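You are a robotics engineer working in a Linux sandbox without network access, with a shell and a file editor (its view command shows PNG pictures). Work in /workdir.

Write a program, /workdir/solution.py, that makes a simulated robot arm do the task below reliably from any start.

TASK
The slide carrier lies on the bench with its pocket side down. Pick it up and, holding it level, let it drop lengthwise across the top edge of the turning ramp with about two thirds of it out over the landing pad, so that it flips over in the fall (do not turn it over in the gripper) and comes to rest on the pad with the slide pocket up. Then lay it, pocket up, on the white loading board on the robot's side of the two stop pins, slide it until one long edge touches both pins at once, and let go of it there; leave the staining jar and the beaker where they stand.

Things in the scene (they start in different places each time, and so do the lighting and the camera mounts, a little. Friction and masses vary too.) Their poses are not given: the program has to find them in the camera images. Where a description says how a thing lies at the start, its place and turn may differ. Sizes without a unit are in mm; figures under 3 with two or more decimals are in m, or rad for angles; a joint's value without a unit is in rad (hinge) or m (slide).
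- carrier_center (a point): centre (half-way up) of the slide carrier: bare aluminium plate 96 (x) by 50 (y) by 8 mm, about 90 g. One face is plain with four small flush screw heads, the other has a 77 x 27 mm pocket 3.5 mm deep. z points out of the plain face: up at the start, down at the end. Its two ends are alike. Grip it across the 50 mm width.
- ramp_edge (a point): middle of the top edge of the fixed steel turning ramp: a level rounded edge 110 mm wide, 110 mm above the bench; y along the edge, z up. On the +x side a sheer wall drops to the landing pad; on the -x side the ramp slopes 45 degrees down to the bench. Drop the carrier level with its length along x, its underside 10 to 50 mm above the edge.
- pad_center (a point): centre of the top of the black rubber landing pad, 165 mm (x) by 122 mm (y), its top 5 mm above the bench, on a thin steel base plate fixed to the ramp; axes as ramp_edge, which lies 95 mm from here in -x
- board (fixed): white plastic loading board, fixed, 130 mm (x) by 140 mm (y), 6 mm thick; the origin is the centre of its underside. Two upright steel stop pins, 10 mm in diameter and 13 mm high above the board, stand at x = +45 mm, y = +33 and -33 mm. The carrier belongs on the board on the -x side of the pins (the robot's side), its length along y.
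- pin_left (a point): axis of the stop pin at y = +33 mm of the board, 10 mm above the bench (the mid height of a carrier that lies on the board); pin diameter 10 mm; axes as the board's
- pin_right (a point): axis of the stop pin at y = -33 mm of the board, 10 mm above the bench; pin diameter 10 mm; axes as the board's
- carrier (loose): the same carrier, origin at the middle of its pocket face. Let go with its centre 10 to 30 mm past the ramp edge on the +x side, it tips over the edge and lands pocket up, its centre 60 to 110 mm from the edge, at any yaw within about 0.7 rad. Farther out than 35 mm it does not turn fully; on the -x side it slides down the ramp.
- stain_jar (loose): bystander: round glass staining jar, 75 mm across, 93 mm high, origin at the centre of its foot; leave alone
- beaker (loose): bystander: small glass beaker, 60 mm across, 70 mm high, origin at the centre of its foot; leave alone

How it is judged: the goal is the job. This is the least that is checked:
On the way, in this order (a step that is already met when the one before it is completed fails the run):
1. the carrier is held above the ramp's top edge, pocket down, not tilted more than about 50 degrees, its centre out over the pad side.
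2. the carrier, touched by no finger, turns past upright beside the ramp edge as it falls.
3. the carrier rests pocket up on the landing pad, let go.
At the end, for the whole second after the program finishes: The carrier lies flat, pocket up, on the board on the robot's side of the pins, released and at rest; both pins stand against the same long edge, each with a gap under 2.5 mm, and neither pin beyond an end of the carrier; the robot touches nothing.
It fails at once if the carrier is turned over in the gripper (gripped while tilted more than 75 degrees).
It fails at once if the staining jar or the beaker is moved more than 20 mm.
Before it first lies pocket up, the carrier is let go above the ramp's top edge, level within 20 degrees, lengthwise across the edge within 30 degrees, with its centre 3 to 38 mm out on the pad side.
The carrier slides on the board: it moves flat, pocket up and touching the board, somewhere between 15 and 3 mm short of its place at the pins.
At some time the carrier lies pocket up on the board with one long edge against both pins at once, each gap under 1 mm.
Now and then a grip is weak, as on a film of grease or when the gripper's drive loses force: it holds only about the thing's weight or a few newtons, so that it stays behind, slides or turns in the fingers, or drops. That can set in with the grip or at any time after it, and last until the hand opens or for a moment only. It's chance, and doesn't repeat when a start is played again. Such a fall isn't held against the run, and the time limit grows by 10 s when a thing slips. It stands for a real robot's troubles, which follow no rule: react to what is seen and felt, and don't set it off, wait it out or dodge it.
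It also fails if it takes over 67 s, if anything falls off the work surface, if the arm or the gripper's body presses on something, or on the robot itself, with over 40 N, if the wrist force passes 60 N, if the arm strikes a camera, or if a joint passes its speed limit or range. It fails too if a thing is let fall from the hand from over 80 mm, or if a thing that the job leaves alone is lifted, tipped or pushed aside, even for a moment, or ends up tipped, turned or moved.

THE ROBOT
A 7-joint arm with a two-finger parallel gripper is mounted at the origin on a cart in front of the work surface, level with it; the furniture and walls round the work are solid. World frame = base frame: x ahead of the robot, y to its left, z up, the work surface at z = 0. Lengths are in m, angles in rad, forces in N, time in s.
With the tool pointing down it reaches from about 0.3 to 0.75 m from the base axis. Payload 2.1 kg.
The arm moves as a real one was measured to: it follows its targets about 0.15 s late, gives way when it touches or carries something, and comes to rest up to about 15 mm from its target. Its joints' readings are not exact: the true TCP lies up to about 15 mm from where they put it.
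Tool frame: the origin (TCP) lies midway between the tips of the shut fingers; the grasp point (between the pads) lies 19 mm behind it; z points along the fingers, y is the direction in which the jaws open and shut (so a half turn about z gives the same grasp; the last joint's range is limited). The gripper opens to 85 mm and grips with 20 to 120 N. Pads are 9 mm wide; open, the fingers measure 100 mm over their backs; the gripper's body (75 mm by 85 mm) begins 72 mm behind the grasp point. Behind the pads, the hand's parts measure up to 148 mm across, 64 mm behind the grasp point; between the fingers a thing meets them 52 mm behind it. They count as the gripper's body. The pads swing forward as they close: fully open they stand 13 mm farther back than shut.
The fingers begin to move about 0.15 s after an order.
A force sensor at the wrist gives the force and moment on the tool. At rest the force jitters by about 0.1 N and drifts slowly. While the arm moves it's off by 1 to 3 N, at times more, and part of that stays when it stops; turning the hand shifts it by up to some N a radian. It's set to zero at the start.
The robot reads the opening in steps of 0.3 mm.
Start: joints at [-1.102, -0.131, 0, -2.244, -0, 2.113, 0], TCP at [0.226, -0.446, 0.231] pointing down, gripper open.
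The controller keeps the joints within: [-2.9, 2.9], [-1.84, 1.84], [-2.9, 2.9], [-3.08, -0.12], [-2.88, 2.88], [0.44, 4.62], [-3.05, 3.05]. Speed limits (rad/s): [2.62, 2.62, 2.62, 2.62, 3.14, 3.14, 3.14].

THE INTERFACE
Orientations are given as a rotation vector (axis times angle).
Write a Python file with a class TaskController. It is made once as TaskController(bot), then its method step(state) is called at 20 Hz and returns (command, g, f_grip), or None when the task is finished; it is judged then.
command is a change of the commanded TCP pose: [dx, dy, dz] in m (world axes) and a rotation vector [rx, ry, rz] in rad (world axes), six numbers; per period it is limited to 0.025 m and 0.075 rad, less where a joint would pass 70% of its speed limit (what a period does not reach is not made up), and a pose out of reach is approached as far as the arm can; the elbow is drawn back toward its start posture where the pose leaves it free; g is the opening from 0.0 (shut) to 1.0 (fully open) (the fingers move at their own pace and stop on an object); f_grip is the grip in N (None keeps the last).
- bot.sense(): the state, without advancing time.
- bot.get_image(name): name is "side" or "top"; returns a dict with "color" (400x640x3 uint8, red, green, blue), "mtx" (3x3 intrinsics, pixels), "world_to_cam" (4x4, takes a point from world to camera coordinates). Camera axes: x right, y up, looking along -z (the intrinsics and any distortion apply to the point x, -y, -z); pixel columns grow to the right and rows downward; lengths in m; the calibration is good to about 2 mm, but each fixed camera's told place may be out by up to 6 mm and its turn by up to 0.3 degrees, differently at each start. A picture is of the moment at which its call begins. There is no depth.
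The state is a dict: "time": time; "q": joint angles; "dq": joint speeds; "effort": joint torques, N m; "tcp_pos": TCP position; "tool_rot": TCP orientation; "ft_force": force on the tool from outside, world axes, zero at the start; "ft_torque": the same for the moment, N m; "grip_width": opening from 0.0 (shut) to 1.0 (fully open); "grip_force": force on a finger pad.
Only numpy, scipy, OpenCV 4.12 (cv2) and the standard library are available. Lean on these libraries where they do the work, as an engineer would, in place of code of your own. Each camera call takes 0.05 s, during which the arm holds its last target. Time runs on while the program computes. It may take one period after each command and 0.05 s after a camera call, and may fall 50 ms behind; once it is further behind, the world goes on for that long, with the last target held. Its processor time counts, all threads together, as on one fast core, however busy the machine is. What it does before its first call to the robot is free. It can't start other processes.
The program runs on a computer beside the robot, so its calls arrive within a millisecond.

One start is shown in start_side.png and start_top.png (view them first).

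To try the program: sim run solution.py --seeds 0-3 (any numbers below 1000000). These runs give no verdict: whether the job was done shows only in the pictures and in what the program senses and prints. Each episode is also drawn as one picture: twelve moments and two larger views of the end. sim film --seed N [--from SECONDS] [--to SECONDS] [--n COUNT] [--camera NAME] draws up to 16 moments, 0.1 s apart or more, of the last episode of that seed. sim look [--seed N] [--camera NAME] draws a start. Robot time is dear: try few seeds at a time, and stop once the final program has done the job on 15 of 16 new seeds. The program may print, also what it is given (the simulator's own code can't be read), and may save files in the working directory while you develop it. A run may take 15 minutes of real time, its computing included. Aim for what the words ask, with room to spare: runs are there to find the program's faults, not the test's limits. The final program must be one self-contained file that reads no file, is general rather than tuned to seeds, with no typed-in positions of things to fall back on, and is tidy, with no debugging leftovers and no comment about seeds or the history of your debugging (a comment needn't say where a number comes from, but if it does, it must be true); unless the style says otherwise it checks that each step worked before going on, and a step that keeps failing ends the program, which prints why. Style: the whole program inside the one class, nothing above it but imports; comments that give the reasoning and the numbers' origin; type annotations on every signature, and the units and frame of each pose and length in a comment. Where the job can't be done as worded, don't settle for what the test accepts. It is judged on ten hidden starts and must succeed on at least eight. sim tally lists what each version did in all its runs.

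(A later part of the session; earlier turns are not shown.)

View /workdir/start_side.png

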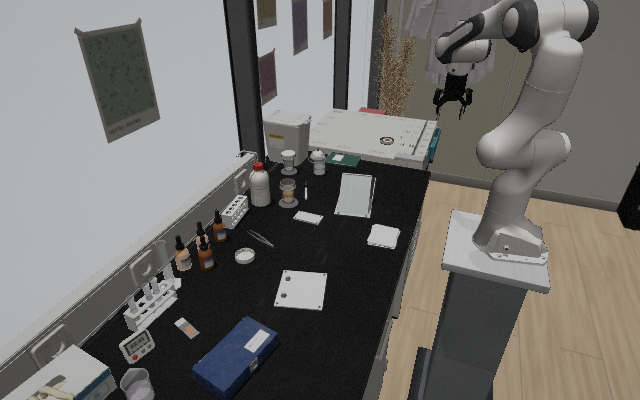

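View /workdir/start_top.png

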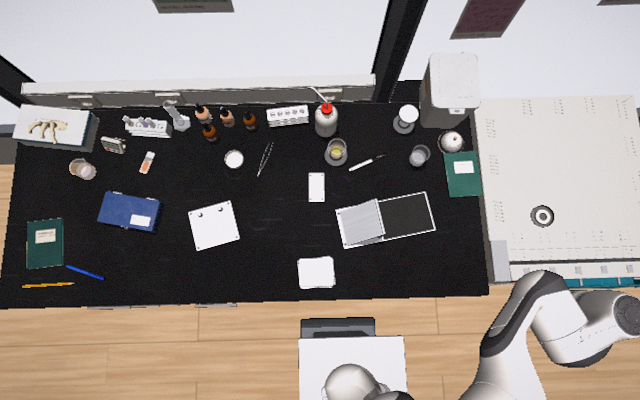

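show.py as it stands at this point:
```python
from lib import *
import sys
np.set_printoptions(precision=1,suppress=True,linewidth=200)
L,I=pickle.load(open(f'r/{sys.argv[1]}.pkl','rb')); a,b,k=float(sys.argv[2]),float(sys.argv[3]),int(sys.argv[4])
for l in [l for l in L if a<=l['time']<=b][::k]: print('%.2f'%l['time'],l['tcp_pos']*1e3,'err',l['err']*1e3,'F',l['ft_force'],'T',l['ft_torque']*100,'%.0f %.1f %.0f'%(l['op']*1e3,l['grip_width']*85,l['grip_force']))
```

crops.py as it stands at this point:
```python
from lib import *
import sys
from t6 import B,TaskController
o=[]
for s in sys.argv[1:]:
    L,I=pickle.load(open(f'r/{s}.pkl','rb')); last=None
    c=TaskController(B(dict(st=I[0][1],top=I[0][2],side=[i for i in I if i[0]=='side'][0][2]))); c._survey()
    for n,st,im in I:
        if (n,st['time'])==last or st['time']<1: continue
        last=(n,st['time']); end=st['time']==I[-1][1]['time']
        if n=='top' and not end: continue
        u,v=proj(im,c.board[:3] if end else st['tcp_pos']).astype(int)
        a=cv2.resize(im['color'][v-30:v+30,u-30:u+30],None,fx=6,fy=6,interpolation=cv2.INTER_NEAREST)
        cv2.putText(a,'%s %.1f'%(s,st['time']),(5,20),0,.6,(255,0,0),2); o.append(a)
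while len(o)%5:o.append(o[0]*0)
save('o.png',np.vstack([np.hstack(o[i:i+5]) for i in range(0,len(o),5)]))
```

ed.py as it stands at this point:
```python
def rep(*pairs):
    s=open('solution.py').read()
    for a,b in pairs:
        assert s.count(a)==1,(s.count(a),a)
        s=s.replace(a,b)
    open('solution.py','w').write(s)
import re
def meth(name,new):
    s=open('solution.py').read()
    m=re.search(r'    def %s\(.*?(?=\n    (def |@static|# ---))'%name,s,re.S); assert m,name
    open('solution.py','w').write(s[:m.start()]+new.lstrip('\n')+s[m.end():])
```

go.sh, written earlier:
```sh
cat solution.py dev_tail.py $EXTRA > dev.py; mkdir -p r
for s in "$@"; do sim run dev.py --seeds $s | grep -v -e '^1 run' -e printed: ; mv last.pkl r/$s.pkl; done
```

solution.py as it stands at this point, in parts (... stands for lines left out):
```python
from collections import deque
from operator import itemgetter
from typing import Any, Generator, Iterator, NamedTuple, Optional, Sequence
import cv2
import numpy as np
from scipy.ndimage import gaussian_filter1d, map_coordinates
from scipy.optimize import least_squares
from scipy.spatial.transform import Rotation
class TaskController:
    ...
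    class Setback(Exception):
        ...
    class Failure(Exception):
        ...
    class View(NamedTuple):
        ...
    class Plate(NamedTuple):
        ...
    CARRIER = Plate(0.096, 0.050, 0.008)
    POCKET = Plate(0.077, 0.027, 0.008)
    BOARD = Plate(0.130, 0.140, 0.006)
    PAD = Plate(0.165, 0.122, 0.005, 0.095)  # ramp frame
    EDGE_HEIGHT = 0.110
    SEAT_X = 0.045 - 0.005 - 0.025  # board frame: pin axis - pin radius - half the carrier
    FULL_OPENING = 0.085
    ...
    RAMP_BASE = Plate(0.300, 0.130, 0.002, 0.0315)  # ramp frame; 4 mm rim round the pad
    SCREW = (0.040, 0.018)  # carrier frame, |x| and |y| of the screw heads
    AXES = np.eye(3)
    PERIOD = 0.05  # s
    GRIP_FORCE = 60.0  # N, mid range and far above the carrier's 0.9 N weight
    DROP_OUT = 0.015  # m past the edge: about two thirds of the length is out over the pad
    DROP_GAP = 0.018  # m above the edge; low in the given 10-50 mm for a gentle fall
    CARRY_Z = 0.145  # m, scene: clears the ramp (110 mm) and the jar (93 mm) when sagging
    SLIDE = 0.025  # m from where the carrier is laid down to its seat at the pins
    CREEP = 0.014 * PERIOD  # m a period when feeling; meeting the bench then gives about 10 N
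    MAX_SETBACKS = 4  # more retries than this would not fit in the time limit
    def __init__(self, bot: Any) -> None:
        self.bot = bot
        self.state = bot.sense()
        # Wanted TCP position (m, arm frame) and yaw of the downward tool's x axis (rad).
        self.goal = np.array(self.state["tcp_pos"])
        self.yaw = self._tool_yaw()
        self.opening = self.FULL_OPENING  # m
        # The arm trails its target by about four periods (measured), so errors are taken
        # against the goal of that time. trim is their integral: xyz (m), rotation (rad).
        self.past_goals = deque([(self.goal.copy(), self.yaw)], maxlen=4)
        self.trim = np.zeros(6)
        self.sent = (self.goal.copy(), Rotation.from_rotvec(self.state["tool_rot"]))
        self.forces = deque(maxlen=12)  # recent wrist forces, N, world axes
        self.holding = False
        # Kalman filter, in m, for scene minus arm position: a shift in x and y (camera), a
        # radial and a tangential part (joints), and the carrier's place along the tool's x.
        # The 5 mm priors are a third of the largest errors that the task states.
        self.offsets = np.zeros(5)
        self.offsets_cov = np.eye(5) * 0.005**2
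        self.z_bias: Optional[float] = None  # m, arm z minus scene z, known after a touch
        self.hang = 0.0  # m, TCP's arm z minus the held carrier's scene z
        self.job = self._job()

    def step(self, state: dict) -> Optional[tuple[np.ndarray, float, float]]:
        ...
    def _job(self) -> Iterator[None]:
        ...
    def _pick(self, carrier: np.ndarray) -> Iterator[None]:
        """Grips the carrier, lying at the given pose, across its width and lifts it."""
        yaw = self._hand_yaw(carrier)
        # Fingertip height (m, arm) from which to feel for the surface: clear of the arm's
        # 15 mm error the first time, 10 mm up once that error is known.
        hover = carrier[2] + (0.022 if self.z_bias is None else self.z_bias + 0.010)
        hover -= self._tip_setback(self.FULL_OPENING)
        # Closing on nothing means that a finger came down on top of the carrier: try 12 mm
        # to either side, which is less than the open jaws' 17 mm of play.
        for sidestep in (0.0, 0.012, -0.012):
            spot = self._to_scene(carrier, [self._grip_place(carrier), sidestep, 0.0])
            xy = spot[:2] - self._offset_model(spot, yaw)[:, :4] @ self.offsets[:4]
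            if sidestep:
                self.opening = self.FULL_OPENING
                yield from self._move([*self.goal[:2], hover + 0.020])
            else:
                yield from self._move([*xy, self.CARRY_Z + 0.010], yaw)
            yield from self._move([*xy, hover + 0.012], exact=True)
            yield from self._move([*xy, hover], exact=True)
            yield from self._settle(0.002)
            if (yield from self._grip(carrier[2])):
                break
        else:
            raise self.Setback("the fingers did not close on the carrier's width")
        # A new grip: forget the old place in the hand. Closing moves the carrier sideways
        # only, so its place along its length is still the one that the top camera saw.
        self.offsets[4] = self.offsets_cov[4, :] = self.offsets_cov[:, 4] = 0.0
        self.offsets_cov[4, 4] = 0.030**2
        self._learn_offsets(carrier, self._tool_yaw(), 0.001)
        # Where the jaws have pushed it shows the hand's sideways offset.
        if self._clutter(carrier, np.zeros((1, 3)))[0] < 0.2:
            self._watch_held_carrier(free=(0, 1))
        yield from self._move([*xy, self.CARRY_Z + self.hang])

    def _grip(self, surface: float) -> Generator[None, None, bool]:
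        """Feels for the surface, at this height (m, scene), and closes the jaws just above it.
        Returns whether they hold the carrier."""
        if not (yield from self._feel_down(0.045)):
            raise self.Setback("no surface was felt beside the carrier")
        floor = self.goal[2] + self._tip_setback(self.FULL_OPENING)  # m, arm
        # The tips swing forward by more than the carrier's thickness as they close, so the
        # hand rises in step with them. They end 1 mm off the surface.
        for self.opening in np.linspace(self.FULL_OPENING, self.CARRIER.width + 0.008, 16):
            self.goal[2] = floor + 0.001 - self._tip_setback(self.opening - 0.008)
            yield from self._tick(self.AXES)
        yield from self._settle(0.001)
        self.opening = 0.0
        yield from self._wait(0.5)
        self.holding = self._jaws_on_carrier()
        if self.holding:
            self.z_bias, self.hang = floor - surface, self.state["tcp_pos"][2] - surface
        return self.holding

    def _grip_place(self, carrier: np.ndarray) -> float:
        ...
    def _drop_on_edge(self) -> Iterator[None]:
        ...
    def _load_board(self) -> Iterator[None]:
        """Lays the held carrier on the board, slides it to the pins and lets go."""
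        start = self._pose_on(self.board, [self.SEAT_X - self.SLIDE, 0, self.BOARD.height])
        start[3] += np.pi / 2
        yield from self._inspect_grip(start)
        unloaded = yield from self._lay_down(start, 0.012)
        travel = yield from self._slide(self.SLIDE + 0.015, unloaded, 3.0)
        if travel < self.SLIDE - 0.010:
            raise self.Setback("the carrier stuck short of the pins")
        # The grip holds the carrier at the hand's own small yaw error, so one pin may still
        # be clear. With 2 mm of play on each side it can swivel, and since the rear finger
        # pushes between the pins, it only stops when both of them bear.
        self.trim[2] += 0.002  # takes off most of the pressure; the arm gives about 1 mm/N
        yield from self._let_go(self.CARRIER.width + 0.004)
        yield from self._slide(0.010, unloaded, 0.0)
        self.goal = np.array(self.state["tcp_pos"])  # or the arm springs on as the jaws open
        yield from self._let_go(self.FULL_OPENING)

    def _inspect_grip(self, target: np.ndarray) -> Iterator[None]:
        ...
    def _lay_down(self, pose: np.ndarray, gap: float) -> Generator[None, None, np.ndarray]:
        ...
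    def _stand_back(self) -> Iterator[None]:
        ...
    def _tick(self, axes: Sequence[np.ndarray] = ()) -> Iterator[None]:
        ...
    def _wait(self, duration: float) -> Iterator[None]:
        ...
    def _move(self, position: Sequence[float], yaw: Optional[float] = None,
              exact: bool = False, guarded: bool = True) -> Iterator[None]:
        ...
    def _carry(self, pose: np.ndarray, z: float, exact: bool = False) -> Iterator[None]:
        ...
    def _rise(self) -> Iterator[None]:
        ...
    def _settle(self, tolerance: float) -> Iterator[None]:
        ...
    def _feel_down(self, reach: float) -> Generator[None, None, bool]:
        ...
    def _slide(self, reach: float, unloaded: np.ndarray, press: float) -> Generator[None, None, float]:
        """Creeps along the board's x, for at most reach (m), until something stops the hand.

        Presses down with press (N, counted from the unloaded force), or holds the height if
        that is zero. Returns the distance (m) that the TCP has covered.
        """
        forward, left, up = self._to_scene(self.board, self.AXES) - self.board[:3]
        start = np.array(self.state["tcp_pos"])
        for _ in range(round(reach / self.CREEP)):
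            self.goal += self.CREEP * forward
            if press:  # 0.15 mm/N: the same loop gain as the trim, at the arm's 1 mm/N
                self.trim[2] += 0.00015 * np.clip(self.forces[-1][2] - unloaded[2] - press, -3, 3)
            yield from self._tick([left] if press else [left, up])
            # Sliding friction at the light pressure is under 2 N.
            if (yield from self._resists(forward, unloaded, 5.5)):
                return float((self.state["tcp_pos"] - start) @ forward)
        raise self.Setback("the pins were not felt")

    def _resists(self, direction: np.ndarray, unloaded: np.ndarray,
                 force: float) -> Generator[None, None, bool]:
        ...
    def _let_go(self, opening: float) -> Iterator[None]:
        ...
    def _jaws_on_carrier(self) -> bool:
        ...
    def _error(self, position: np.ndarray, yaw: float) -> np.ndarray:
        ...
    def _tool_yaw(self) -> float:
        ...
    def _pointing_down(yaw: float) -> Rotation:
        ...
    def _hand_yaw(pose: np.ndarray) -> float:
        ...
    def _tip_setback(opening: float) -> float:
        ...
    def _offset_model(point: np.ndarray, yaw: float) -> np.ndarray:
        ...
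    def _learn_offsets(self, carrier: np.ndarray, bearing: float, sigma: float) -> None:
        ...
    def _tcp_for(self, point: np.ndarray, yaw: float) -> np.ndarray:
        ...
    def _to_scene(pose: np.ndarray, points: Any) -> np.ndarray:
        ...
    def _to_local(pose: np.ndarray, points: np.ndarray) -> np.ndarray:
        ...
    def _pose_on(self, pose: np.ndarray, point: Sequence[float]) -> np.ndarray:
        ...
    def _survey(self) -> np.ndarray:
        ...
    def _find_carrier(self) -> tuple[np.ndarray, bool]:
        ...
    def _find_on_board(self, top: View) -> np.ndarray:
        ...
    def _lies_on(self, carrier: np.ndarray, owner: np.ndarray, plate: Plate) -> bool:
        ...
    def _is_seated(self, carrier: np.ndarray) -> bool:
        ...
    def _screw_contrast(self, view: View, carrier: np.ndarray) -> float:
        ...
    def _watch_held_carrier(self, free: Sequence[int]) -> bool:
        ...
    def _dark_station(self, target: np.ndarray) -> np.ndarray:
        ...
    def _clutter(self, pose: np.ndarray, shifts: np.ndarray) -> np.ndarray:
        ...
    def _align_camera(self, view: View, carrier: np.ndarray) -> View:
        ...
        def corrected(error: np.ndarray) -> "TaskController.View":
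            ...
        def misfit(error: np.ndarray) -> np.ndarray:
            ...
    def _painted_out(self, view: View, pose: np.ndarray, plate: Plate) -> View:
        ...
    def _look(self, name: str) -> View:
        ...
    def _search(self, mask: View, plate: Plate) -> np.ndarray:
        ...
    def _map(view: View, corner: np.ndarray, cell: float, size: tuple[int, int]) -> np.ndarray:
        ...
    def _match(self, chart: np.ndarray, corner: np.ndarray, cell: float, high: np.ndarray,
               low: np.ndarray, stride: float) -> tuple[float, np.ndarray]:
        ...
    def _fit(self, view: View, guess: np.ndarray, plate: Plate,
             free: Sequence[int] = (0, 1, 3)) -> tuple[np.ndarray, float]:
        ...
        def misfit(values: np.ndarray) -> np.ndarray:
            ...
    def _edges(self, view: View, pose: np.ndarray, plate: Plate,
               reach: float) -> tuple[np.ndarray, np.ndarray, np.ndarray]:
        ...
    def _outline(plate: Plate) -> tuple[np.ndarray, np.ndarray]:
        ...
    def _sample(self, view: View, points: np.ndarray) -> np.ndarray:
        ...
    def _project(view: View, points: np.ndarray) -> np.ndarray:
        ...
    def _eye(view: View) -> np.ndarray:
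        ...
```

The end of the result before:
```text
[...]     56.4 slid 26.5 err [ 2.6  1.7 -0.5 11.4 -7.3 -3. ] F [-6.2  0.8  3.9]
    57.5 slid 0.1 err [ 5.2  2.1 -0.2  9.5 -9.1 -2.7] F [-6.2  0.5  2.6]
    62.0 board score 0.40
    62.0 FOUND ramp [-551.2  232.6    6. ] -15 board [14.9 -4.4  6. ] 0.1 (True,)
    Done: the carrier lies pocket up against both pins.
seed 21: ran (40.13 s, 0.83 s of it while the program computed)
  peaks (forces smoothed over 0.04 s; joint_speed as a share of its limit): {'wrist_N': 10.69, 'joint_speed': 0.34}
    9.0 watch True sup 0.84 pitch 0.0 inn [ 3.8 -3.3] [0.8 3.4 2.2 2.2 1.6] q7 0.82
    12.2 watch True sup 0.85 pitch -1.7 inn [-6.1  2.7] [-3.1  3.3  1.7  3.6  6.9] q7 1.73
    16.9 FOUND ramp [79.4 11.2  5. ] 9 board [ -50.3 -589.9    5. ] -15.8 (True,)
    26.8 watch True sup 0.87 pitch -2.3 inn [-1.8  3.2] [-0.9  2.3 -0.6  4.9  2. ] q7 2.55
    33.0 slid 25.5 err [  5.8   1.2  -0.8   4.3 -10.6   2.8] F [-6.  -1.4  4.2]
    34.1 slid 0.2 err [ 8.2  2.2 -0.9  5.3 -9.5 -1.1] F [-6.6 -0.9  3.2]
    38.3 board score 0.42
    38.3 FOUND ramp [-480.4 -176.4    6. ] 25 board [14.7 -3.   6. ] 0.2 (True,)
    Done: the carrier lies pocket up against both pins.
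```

```bash
cd /workdir; python3 show.py 20 31 36.5 2; python3 show.py 20 23 25.6 2; python3 crops.py 20 17
```

View /workdir/o.png

```text
31.04 [459.  441.1  23.2] err [-0.6  0.  -4.5 -0.2  5.  -0.7] F [ 1.2  0.  -1. ] T [ 2.5 -7.6 -1.1] 0 44.4 61
31.14 [458.6 440.9  22.6] err [-0.2  0.2 -5.2  0.   3.3  3.2] F [ 1.5  0.3 -1.2] T [ 2.4 -8.9 -1.4] 0 44.4 61
31.24 [458.  440.5  21.3] err [ 0.3  0.6 -5.3  1.   1.2  6.4] F [ 1.4  0.4 -0.9] T [ 2.6 -8.4 -1.3] 0 44.4 61
31.34 [457.6 440.3  19.7] err [ 0.8  0.8 -5.1  1.6 -0.1  8.9] F [ 2.   0.1 -1.2] T [ 2.7 -8.4 -1. ] 0 44.4 61
31.44 [457.5 440.3  18.2] err [ 0.9  0.8 -5.   1.7 -0.5 10.8] F [ 1.6 -0.3 -0.8] T [ 2.7 -8.8 -1.2] 0 44.4 61
31.54 [457.7 440.5  17.4] err [ 0.7  0.5 -4.9  1.1  0.4 12.1] F [1.1 0.1 2. ] T [-7.6 -2.7 -1.7] 0 44.4 62
31.64 [457.8 440.7  17.4] err [ 0.6  0.3 -6.3  0.8  1.2 13.3] F [ 0.9 -0.3  2.2] T [-11.9   3.4  -1.8] 0 44.4 62
31.74 [457.9 440.9  17.3] err [ 0.5  0.2 -6.2  0.7  1.9 14.3] F [ 0.8 -0.3  3.2] T [-17.2   8.   -1.8] 0 44.4 62
31.84 [458.  440.9  17.3] err [ 0.4  0.1 -6.2  0.6  2.2 14. ] F [ 0.6 -0.7  4.5] T [-22.1  12.9  -2.4] 0 44.4 62
31.94 [458.1 441.   17.3] err [ 1.7  0.1 -0.   0.4  2.2 13.8] F [ 0.5 -0.6  4.5] T [-22.   12.5  -1.6] 0 44.4 62
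32.04 [458.6 441.5  17.7] err [ 2.5 -0.3 -0.5 -0.7  2.8 12.7] F [ 1.2  0.6 -1.7] T [ 0.6 -5.4 -1.7] 0 44.4 61
32.14 [460.1 441.9  18.7] err [ 2.5 -0.7 -1.4 -2.9  3.8 10. ] F [ 1.2  0.3 -0.5] T [ 3.  -8.2 -0.9] 0 44.4 61
32.24 [461.8 441.5  19.3] err [ 2.2 -0.3 -2.1 -4.3  4.7  6.9] F [ 1.4 -0.5 -1. ] T [ 2.  -9.  -1.3] 0 44.4 61
32.34 [463.1 440.9  19.4] err [ 2.3  0.4 -2.1 -4.9  4.9  3.9] F [ 1.9 -0.2 -1.4] T [ 1.1 -8.5 -1.3] 0 44.4 61
32.44 [464.4 440.7  18.8] err [ 2.4  0.6 -1.5 -5.2  4.9  1.4] F [ 1.1  0.5 -0.7] T [ 0.7 -8.2 -1.7] 0 44.4 61
32.54 [465.9 441.1  17.8] err [ 2.3  0.3 -0.5 -5.7  4.9 -0.3] F [ 1.3  0.1 -0.8] T [-0.1 -7.  -1.6] 0 44.4 61
32.64 [467.8 442.1  17.6] err [ 1.8 -0.8 -0.3 -7.2  6.4 -1.4] F [0.8 0.3 1.3] T [-3.6 -1.5 -1.2] 0 44.4 61
32.74 [469.8 443.1  17.5] err [ 1.2 -1.6 -0.2 -8.7  7.9 -1.6] F [0.3 0.3 0.8] T [-4.8  2.9 -1.8] 0 44.4 62
32.84 [471.8 443.8  17.5] err [  0.6  -2.3  -0.2 -10.1   9.4  -1.4] F [0.6 0.1 1.4] T [-3.7  5.5 -1.7] 0 44.4 62
32.94 [474.  444.3  17.5] err [ -0.2  -2.8  -0.2 -11.5  11.   -1.1] F [0.6 0.4 1.4] T [-3.3  6.6 -1.3] 0 44.4 62
33.04 [475.9 444.3  17.4] err [ -0.7  -2.7  -0.2 -11.5  11.   -0.6] F [0.2 0.2 1.9] T [ 2.9  7.3 -0.5] 0 44.4 62
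33.14 [477.5 443.9  17.5] err [-0.9 -2.3 -0.2 -9.5  9.  -0.4] F [-0.1  0.6  1.9] T [ 6.3  8.2 -1.5] 0 44.4 62
33.24 [479.  443.3  17.6] err [-1.  -1.7 -0.3 -6.8  6.3 -0. ] F [1.1 0.2 2.1] T [ 7.5  6.9 -1. ] 0 44.4 62
33.34 [480.5 442.7  17.7] err [-1.1 -1.1 -0.4 -4.   3.6  0.1] F [1.1 0.2 2.1] T [ 8.2  7.1 -1.5] 0 44.4 62
33.44 [481.9 442.2  17.7] err [-1.1 -0.6 -0.4 -1.6  1.3  0.2] F [0.8 0.7 2.3] T [ 6.5  8.5 -0.4] 0 44.4 62
33.54 [482.7 442.1  17.8] err [-0.5 -0.3 -0.5  0.2 -1.7  0.6] F [-0.5  0.1  2.3] T [ 6.7 34.6 -3.8] 0 44.4 62
33.64 [482.8 442.   17.9] err [ 0.8 -0.2 -0.6  1.8 -4.8  1.1] F [-1.1  0.   2.7] T [ 6.4 53.1 -4.5] 0 44.4 62
33.74 [482.9 442.   17.9] err [ 2.1 -0.2 -0.6  2.8 -7.4  1.4] F [-1.3  0.   2.9] T [ 6.1 72.7 -6.4] 0 44.4 62
33.84 [483. 442.  18.] err [ 3.4 -0.1 -0.7  3.1 -9.1  1.9] F [-2.   0.   2.9] T [ 7.3 92.8 -8.4] 0 44.4 62
33.94 [483.1 442.   18. ] err [  4.7  -0.1  -0.7   3.1 -10.2   2.3] F [-2.8 -0.2  2.7] T [  8.1 112.3  -8.3] 0 44.4 62
34.04 [483.2 442.   18. ] err [  6.   -0.   -0.8   2.9 -10.7   2.2] F [-3.5 -0.1  2.8] T [  9.2 131.5  -9.4] 0 44.4 62
34.14 [483.2 442.   18.1] err [  6.6  -0.   -0.8   2.7 -10.8   2. ] F [-4.1  0.1  2.5] T [ 11.4 149.8 -10.7] 0 44.4 62
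34.24 [483.3 442.   18.1] err [  6.6  -0.   -0.8   2.6 -10.9   1.9] F [-4.5  0.   2.7] T [ 10.7 163.9 -11.7] 0 44.4 62
34.34 [483.3 442.   18.1] err [  6.6  -0.   -0.8   2.6 -10.9   1.8] F [-4.7 -0.1  3. ] T [  7.3 167.5 -12. ] 54 44.4 62
34.44 [483.3 442.   18.1] err [  6.6  -0.1  -0.8   2.6 -10.9   1.8] F [-5.  -0.2  2.5] T [  4.4 169.9 -12.1] 54 44.4 62
34.54 [483.3 441.8  17.9] err [  6.6   0.1  -0.6   3.3 -11.4   1.5] F [-0.8  0.  -1.1] T [ 9.9 23.2 -1.7] 54 50.3 0
34.64 [487.8 440.4  18.6] err [ 2.1  1.6 -1.3  3.8 -6.3  1. ] F [ 0.8 -1.2  0.9] T [ 1.1 -9.6 -1.2] 54 54.1 0
34.74 [491.9 439.1  19.4] err [-2.1  2.9 -2.2  3.7 -1.8  1. ] F [1.8 0.  0. ] T [ -0.8 -14.   -1. ] 54 54.1 0
34.84 [492.4 439.2  19.4] err [-2.5  2.7 -2.1  3.6 -1.3  0.3] F [ 1.8  0.1 -0.4] T [  1.5 -10.   -0.3] 54 54.1 0
34.94 [491.6 439.9  19. ] err [-1.   2.  -1.8  3.9 -1.6 -1.3] F [ 1.  -0.3 -0.1] T [ 3.1 -8.3 -0.4] 54 54.1 0
35.04 [491.2 440.3  18.9] err [ 0.8  1.7 -1.6  4.4 -1.6 -2.4] F [ 1.2  0.1 -0.2] T [ 3.1 -6.8 -1.6] 54 54.1 0
35.14 [491.9 440.3  19. ] err [ 1.5  1.8 -1.7  4.4 -0.6 -2. ] F [ 1.1 -0.1  0.1] T [ 3.1 -7.3 -0.7] 54 54.1 0
35.24 [493.4 440.2  18.8] err [ 1.4  1.9 -1.5  4.3  0.7 -1.1] F [ 1.2 -0.4  0. ] T [ 2.1 -7.7 -0.8] 54 54.1 0
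35.34 [495.  440.3  18.3] err [ 1.2  1.8 -1.   4.1  1.9 -0.8] F [1.5 0.  0.3] T [ 2.1 -7.7 -0.9] 54 54.1 0
35.44 [496.5 440.8  17.7] err [ 1.1  1.3 -0.4  3.7  3.  -0.8] F [ 2.   0.2 -0.7] T [ 2.  -7.9 -0.9] 54 54.1 0
35.54 [498.  441.5  17.2] err [ 0.9  0.7  0.1  2.8  4.  -0.8] F [ 0.8  0.1 -0.3] T [ 2.  -8.1 -0.9] 54 54.1 0
35.64 [499.7 442.2  16.9] err [-0.  -0.   0.4  1.1  4.9 -0.8] F [1.1 0.5 0.2] T [-3.6  6.4 -0.9] 85 54.1 0
35.74 [501.3 442.9  17. ] err [-1.6 -0.7  0.2 -0.9  5.8 -0.8] F [ 2.   0.1 -0.5] T [ 1.4 -7.6 -1.1] 85 54.1 0
35.84 [502.6 443.3  17. ] err [-2.9 -1.1  0.3 -2.   6.6 -0.6] F [1.4 0.1 0.4] T [ 1.7 -7.8 -0.7] 85 60.0 0
35.94 [502.9 443.5  16.6] err [-3.2 -1.3  0.7 -2.4  6.5 -0.6] F [ 1.2  0.2 -0. ] T [ 1.3 -6.3 -1.4] 85 74.7 0
36.04 [502.9 443.6  16.5] err [-3.2 -1.4  0.8 -2.5  6.2 -0.7] F [ 1.4  0.  -0.2] T [ 2.3 -7.6 -1.6] 85 84.9 0
36.14 [503.  443.6  16.5] err [-3.3 -1.4  0.8 -2.7  6.2 -0.6] F [ 1.3  0.1 -0.2] T [ 2.2 -7.2 -1. ] 85 84.9 0
36.24 [502.9 443.7  16.5] err [-3.2 -1.5  1.5 -3.   6.1 -0.7] F [ 1.6  0.2 -0.1] T [ 1.8 -7.3 -0.8] 85 84.9 0
36.34 [502.9 443.7  16.5] err [-3.2 -1.5  8.  -3.2  5.9 -0.6] F [ 1.3  0.2 -0.3] T [ 0.8 -6.7 -0.7] 85 84.9 0
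36.44 [503.5 444.3  17.2] err [-3.8 -2.1 19.6 -4.3  6.9 -0.6] F [ 1.2 -0.3 -1.4] T [-0.7 -5.4 -0.8] 85 84.9 0
23.04 [ 443.6 -231.3   -2.7] err [-0.4 -0.3  4.6 -2.8  1.4  2. ] F [-2.3  1.3  5.8] T [45.3 56.1 11.1] 83 84.9 3
23.14 [ 443.8 -231.3   -2.6] err [-0.6 -0.3  5.7 -2.7  1.7  2. ] F [-3.4  1.9  4.7] T [56.5 95.9 15.9] 80 84.9 2
23.24 [ 445.  -231.2   -1.8] err [-1.8 -0.4  5.9 -1.6  3.6  0.8] F [0.4 0.  0.5] T [-0.6 -8.1 -0.4] 76 83.3 0
23.34 [ 447.6 -231.2   -0.4] err [-4.4 -0.4  5.5  0.2  7.2 -0.5] F [0.3 0.1 0.3] T [ -0.8 -17.7  -0.7] 72 79.8 0
23.44 [ 449.1 -231.9    0.9] err [-5.9  0.3  5.1  1.9 10.1  0.9] F [0.3 0.7 0.5] T [ 7.6 11.1  0.2] 69 76.0 0
23.54 [ 448.8 -233.1    2.2] err [-5.6  1.5  4.6  3.  10.6  3.7] F [0.4 0.2 0.6] T [1.  3.3 0.6] 65 72.6 0
23.64 [ 448.6 -234.     3.3] err [-5.4  2.4  4.3  3.9 11.   5.1] F [0.6 0.4 0.4] T [-2.7  5.4  0.9] 62 68.8 0
23.74 [ 448.  -234.7    4.2] err [-4.8  3.1  4.   4.5 10.4  5.6] F [-1.5  0.8  0.5] T [32.8 22.7 -4.6] 58 65.3 1
23.84 [ 447.6 -235.     5.1] err [-4.4  3.5  3.1  5.3 10.5  5.7] F [ 0.1 -0.4  0.9] T [-7.2 19.7 -0.5] 58 61.6 0
23.94 [ 447.5 -235.     6. ] err [-4.3  3.4  2.2  6.  10.8  4.6] F [ 0.2 -0.3  0. ] T [-11.1   1.4   1. ] 58 58.1 0
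24.04 [ 447.2 -234.8    6. ] err [-4.   3.2  2.3  6.  10.3  4. ] F [ 1.2 -0.2 -0.1] T [ -8.9 -13.2   0.4] 58 58.1 0
24.14 [ 446.6 -234.2    5.9] err [-3.4  2.6  2.3  5.1  8.3  3.3] F [ 1.  -0.4  0.2] T [ -7.1 -13.8  -0.3] 58 58.1 0
24.24 [ 445.2 -233.1    6. ] err [-2.   1.6  2.2  3.   4.4  2.7] F [ 0.6 -0.1 -0.2] T [-0.5 -6.3 -0.5] 58 58.1 0
24.34 [ 443.6 -232.     6.3] err [-0.4  0.4  1.9  0.9  0.3  2.2] F [ 0.7  0.1 -0.5] T [ 1.2 -3.4 -0.1] 58 58.1 0
24.44 [ 442.6 -231.3    7. ] err [ 0.6 -0.3  1.2 -0.1 -1.7  1.8] F [ 0.6  0.4 -0.2] T [ 1.7 -3.2 -0.8] 58 58.1 0
24.54 [ 442.3 -231.1    7.9] err [ 0.9 -0.5  0.3 -0.4 -2.2  1.8] F [ 0.1 -0.  -0.2] T [ 0.9 -4.1 -0.4] 58 58.1 0
24.64 [ 442.3 -231.1    8.6] err [ 0.9 -0.4 -0.4 -0.3 -2.   1.8] F [ 0.3  0.4 -0.5] T [ 0.9 -4.5 -0.9] 0 58.1 0
24.74 [ 442.4 -231.2    8.8] err [ 0.8 -0.4 -0.6 -0.1 -1.7  1.8] F [0.5 0.1 0. ] T [ 0.1 -4.7 -0.9] 0 58.1 0
24.84 [ 442.3 -231.1    9.7] err [ 0.9 -0.5 -1.5 -0.1 -2.1  1.4] F [ 1.7  0.1 -1.5] T [ -8.  -21.5  -0.5] 0 45.8 66
24.94 [ 442.  -230.9   11. ] err [ 1.2 -0.7 -2.8 -0.1 -2.1  1.3] F [ 0.4  0.1 -0.2] T [ 0.4 -6.  -0.5] 0 45.8 65
25.04 [ 440.8 -230.3   10.3] err [ 2.4 -1.3 -2.  -1.2 -4.1  1.3] F [-0.3  0.2 -1.1] T [ 0.9 -4.  -0.3] 0 45.8 65
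25.14 [ 440.2 -230.     9.9] err [ 3.  -1.6  1.8 -1.7 -5.1  1.3] F [ 0.2  0.1 -1.2] T [ 0.4 -4.2 -0.3] 0 45.8 65
25.24 [ 440.1 -229.9    9.9] err [ 3.  -1.7 11.9 -1.7 -5.1  1.4] F [ 0.3  0.1 -1.1] T [ 0.  -4.3 -0.3] 0 45.8 65
25.34 [ 440.7 -230.2   11.1] err [ 2.5 -1.4 26.4 -0.8 -3.5  1.3] F [ 0.9  0.3 -2.2] T [ 0.4 -4.6 -0.1] 0 45.8 65
25.44 [ 441.8 -230.8   17.6] err [ 1.4 -0.8 39.6  0.3 -1.3  1.3] F [ 0.1 -1.  -1.9] T [ 1.3 -3.1 -0.4] 0 45.8 65
25.54 [ 443.8 -231.9   32.2] err [-0.6  0.3 46.9  1.6  1.   1.4] F [ 1.5  1.3 -2.7] T [ 0.7 -5.1 -0.3] 0 45.8 65
```

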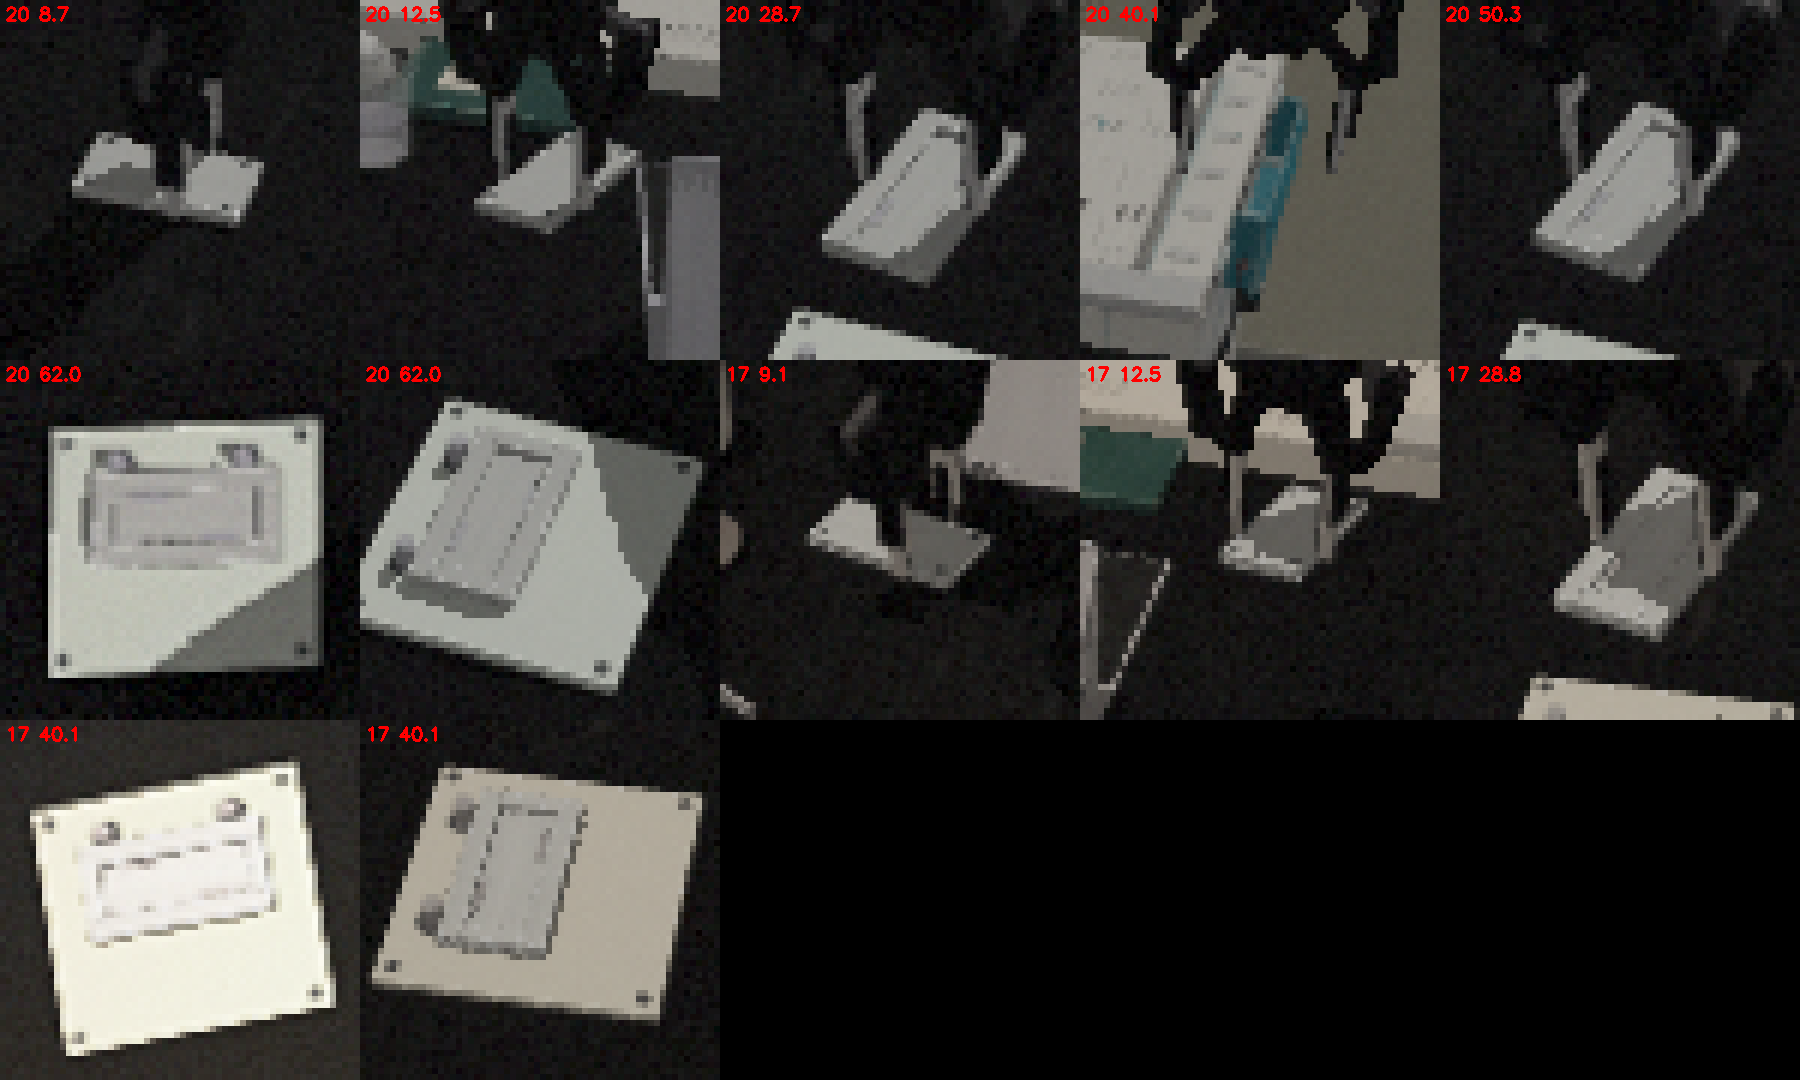

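```bash
cd /workdir; python3 - <<'E'
from ed import *
rep(("""        # The 5 mm priors are a third of the largest errors that the task states.
        self.offsets = np.zeros(5)
""","""        # It starts at the arm's mean error as measured with the cameras, give or take 5 mm,
        # a third of the largest error that the task states.
        self.offsets = np.array([0.0, 0.0, -0.007, 0.004, 0.0])
"""),
("""        # A new grip: forget the old place in the hand. Closing moves the carrier sideways
        # only, so its place along its length is still the one that the top camera saw.
        self.offsets[4] = self.offsets_cov[4, :] = self.offsets_cov[:, 4] = 0.0
        self.offsets_cov[4, 4] = 0.030**2
        self._learn_offsets(carrier, self._tool_yaw(), 0.001)
        # Where the jaws have pushed it shows""","        # Where the jaws have pushed the carrier shows"),
("self._grip(carrier[2])","self._grip(carrier)"),
('''    def _grip(self, surface: float) -> Generator[None, None, bool]:
        """Feels for the surface, at this height (m, scene), and closes the jaws just above it.''','''    def _grip(self, carrier: np.ndarray) -> Generator[None, None, bool]:
        """Feels for the surface under the carrier's pose and closes the jaws just above it.'''),
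("""        self.opening = 0.0
""","""        # A new grip: forget the old place in the hand. The jaws move the carrier sideways
        # only, so its place along its length is still the one that the top camera saw.
        self.offsets[4] = self.offsets_cov[4, :] = self.offsets_cov[:, 4] = 0.0
        self.offsets_cov[4, 4] = 0.030**2
        self._learn_offsets(carrier, self._tool_yaw(), 0.0015)
        self.opening = 0.0
"""),
("floor - surface, self.state[\"tcp_pos\"][2] - surface","floor - carrier[2], self.state[\"tcp_pos\"][2] - carrier[2]"),
("""        yield from self._slide(0.010, unloaded, 0.0)
        self.goal = np.array(self.state["tcp_pos"])  # or the arm springs on as the jaws open
""","""        # If the carrier has sunk in the grip, the fingers stand too high to push it.
        push_z = self.BOARD.height + self.hang + 0.001
        if self.goal[2] > push_z + 0.002:
            yield from self._move([*self.goal[:2], push_z], exact=True)
            yield from self._settle(0.001)
        self.goal[2] = min(self.goal[2], push_z)
        yield from self._slide(0.020, unloaded, 0.0)
"""),
("""                return float((self.state["tcp_pos"] - start) @ forward)
""","""                self.goal = np.array(self.state["tcp_pos"])  # or it springs on as the jaws open
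                return float((self.goal - start) @ forward)
"""),
)
E
mk(){ cat > $1 <<E
    def _tick(s,axes=()):
        if s.holding and not hasattr(s,'inj') and ($2):
            s.inj=1; s.P('INJECT',s._to_local(s.ramp,s.state['tcp_pos'])*1e3); s.opening=$3; s.until=s.state['time']+$4
        if getattr(s,'until',1e9)<s.state['time']:
            s.until=1e9
            if s.holding: s.opening=0.
        yield from super()._tick(axes)
E
}
mk i1.py "s.state['time']>11.6" 0.053 .4
mk i2.py "s.state['time']>20 and s._to_local(s.ramp,s.state['tcp_pos'])[0]<0.01" 0.053 .4
mk i3.py "s.state['time']>10.3" 0.0497 .3; cat >> i3.py <<'E'
    def _grip_place(s,c): return super()._grip_place(c) if hasattr(s,'inj') else .022
E
F="grep -v -e drawn -e feel.True"; EXTRA=i1.py bash go.sh 22|$F;  EXTRA=i2.py bash go.sh 23|$F; EXTRA=i3.py bash go.sh 24|$F; ls -t pics | head -3
```

```text
seed 22: ran (53.17 s, 0.67 s of it while the program computed)
  peaks (forces smoothed over 0.04 s; joint_speed as a share of its limit): {'wrist_N': 15.4, 'joint_speed': 0.38}
    8.9 watch True sup 0.91 pitch 0.0 inn [-0.7 -0.1] [-0.1 -0.5 -7.1  3.6  0.7] q7 0.30
    11.6 INJECT [-164.5  138.6  150.9]
    14.9 FOUND ramp [-121.2  128.6    0. ] -22 board [  -7.7 -366.6    0. ] -5.5 (False,)
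    Retrying at 14.9 s: the carrier slipped out of the fingers
    21.8 watch True sup 0.90 pitch 0.0 inn [-2.4  0.9] [-1.4 -0.7 -8.2  3.6 -0.2] q7 1.76
    23.9 watch True sup 0.88 pitch 0.5 inn [ 0.8 -0.2] [-1.  -0.6 -8.1  3.7 -0.4] q7 1.84
    29.7 FOUND ramp [ 90.7 -17.2   5. ] -16 board [ -89.3 -610.5    5. ] -0.2 (True,)
    39.7 watch True sup 0.87 pitch -0.6 inn [-0.1 -5.6] [-4.9 -2.  -5.2  4.7 -3. ] q7 2.31
    45.5 slid 24.6 err [  0.    0.    0.    2.  -11.5  -2.3] F [-6.4  0.4  4.1]
    47.1 slid 0.5 err [ 0.   0.   0.   2.5 -9.6  1.6] F [-6.6 -0.8  5.4]
    51.4 board score 0.27
    51.4 FOUND ramp [-464.5  251.1    6. ] -17 board [15.3 -2.8  6. ] -0.9 (True,)
    Done: the carrier lies pocket up against both pins.
seed 23: ran (53.06 s, 1.26 s of it while the program computed)
  peaks (forces smoothed over 0.04 s; joint_speed as a share of its limit): {'wrist_N': 11.72, 'joint_speed': 0.42}
    9.1 watch True sup 0.88 pitch 0.0 inn [-0.5  1.2] [-0.  -0.7 -7.3  3.5  0.5] q7 0.56
    12.3 watch True sup 0.87 pitch -1.9 inn [1.1 2.7] [ 0.8 -1.9 -7.   3.  -0.2] q7 1.96
    17.5 FOUND ramp [75.1 -0.3  5. ] 0 board [  -0.1 -508.     5. ] -12.5 (True,)
    25.7 INJECT [ -1.4 -12.7 149.1]
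    26.4 stand back holding False WEAK 24.1-26.4 min 0.0
    29.2 FOUND ramp [-229.8  -66.4    0. ] 9 board [   3.6 -196.     0. ] -4.2 (True,)
    Retrying at 29.2 s: the carrier slipped out of the fingers
    36.5 watch True sup 0.79 pitch 0.0 inn [-2.6  0.9] [-0.9 -2.3 -7.   3.2  0.3] q7 1.75
    39.3 watch True sup 0.87 pitch -0.1 inn [ 2.1 -1.3] [-1.  -0.4 -6.4  1.4 -0.3] q7 2.32
    45.7 slid 25.3 err [  0.    0.    0.    2.6 -10.7  -0.2] F [-5.8  0.1  4.1]
    47.3 slid 0.6 err [ 0.   0.   0.   2.8 -7.8 -0.9] F [-6.1 -0.6  3.8]
    47.9 stand back holding False WEAK 36.5-45.6 min 13.9
    51.2 board score 0.29
    51.2 FOUND ramp [-423.6  -99.     6. ] 12 board [15.   0.2  6. ] -1.3 (True,)
    Done: the carrier lies pocket up against both pins.
seed 24: ran (22.46 s, 0.86 s of it while the program computed)
  peaks (forces smoothed over 0.04 s; joint_speed as a share of its limit): {'wrist_N': 24.86, 'joint_speed': 0.39}
    8.9 watch True sup 0.71 pitch 0.0 inn [ 4.7 -0. ] [ 1.4  4.  -5.4  7.3 22.3] q7 0.32
    10.3 INJECT [-346.6   67.5  154.2]
    12.6 watch False sup 0.29 pitch 20.9 inn [] [ 1.4  4.  -5.4  7.3 22.3] q7 1.89
    13.3 watch False sup 0.35 pitch 32.5 inn [] [ 1.4  4.  -5.4  7.3 22.3] q7 2.13
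    13.3 stand back holding True WEAK 10.7-10.8 min 4.1
    While putting the carrier down: the hand ran into something
    20.6 board score 0.01
    Giving up: the carrier is not to be seen any more
film_37_24.png
film_36_23.png
film_35_22.png
```

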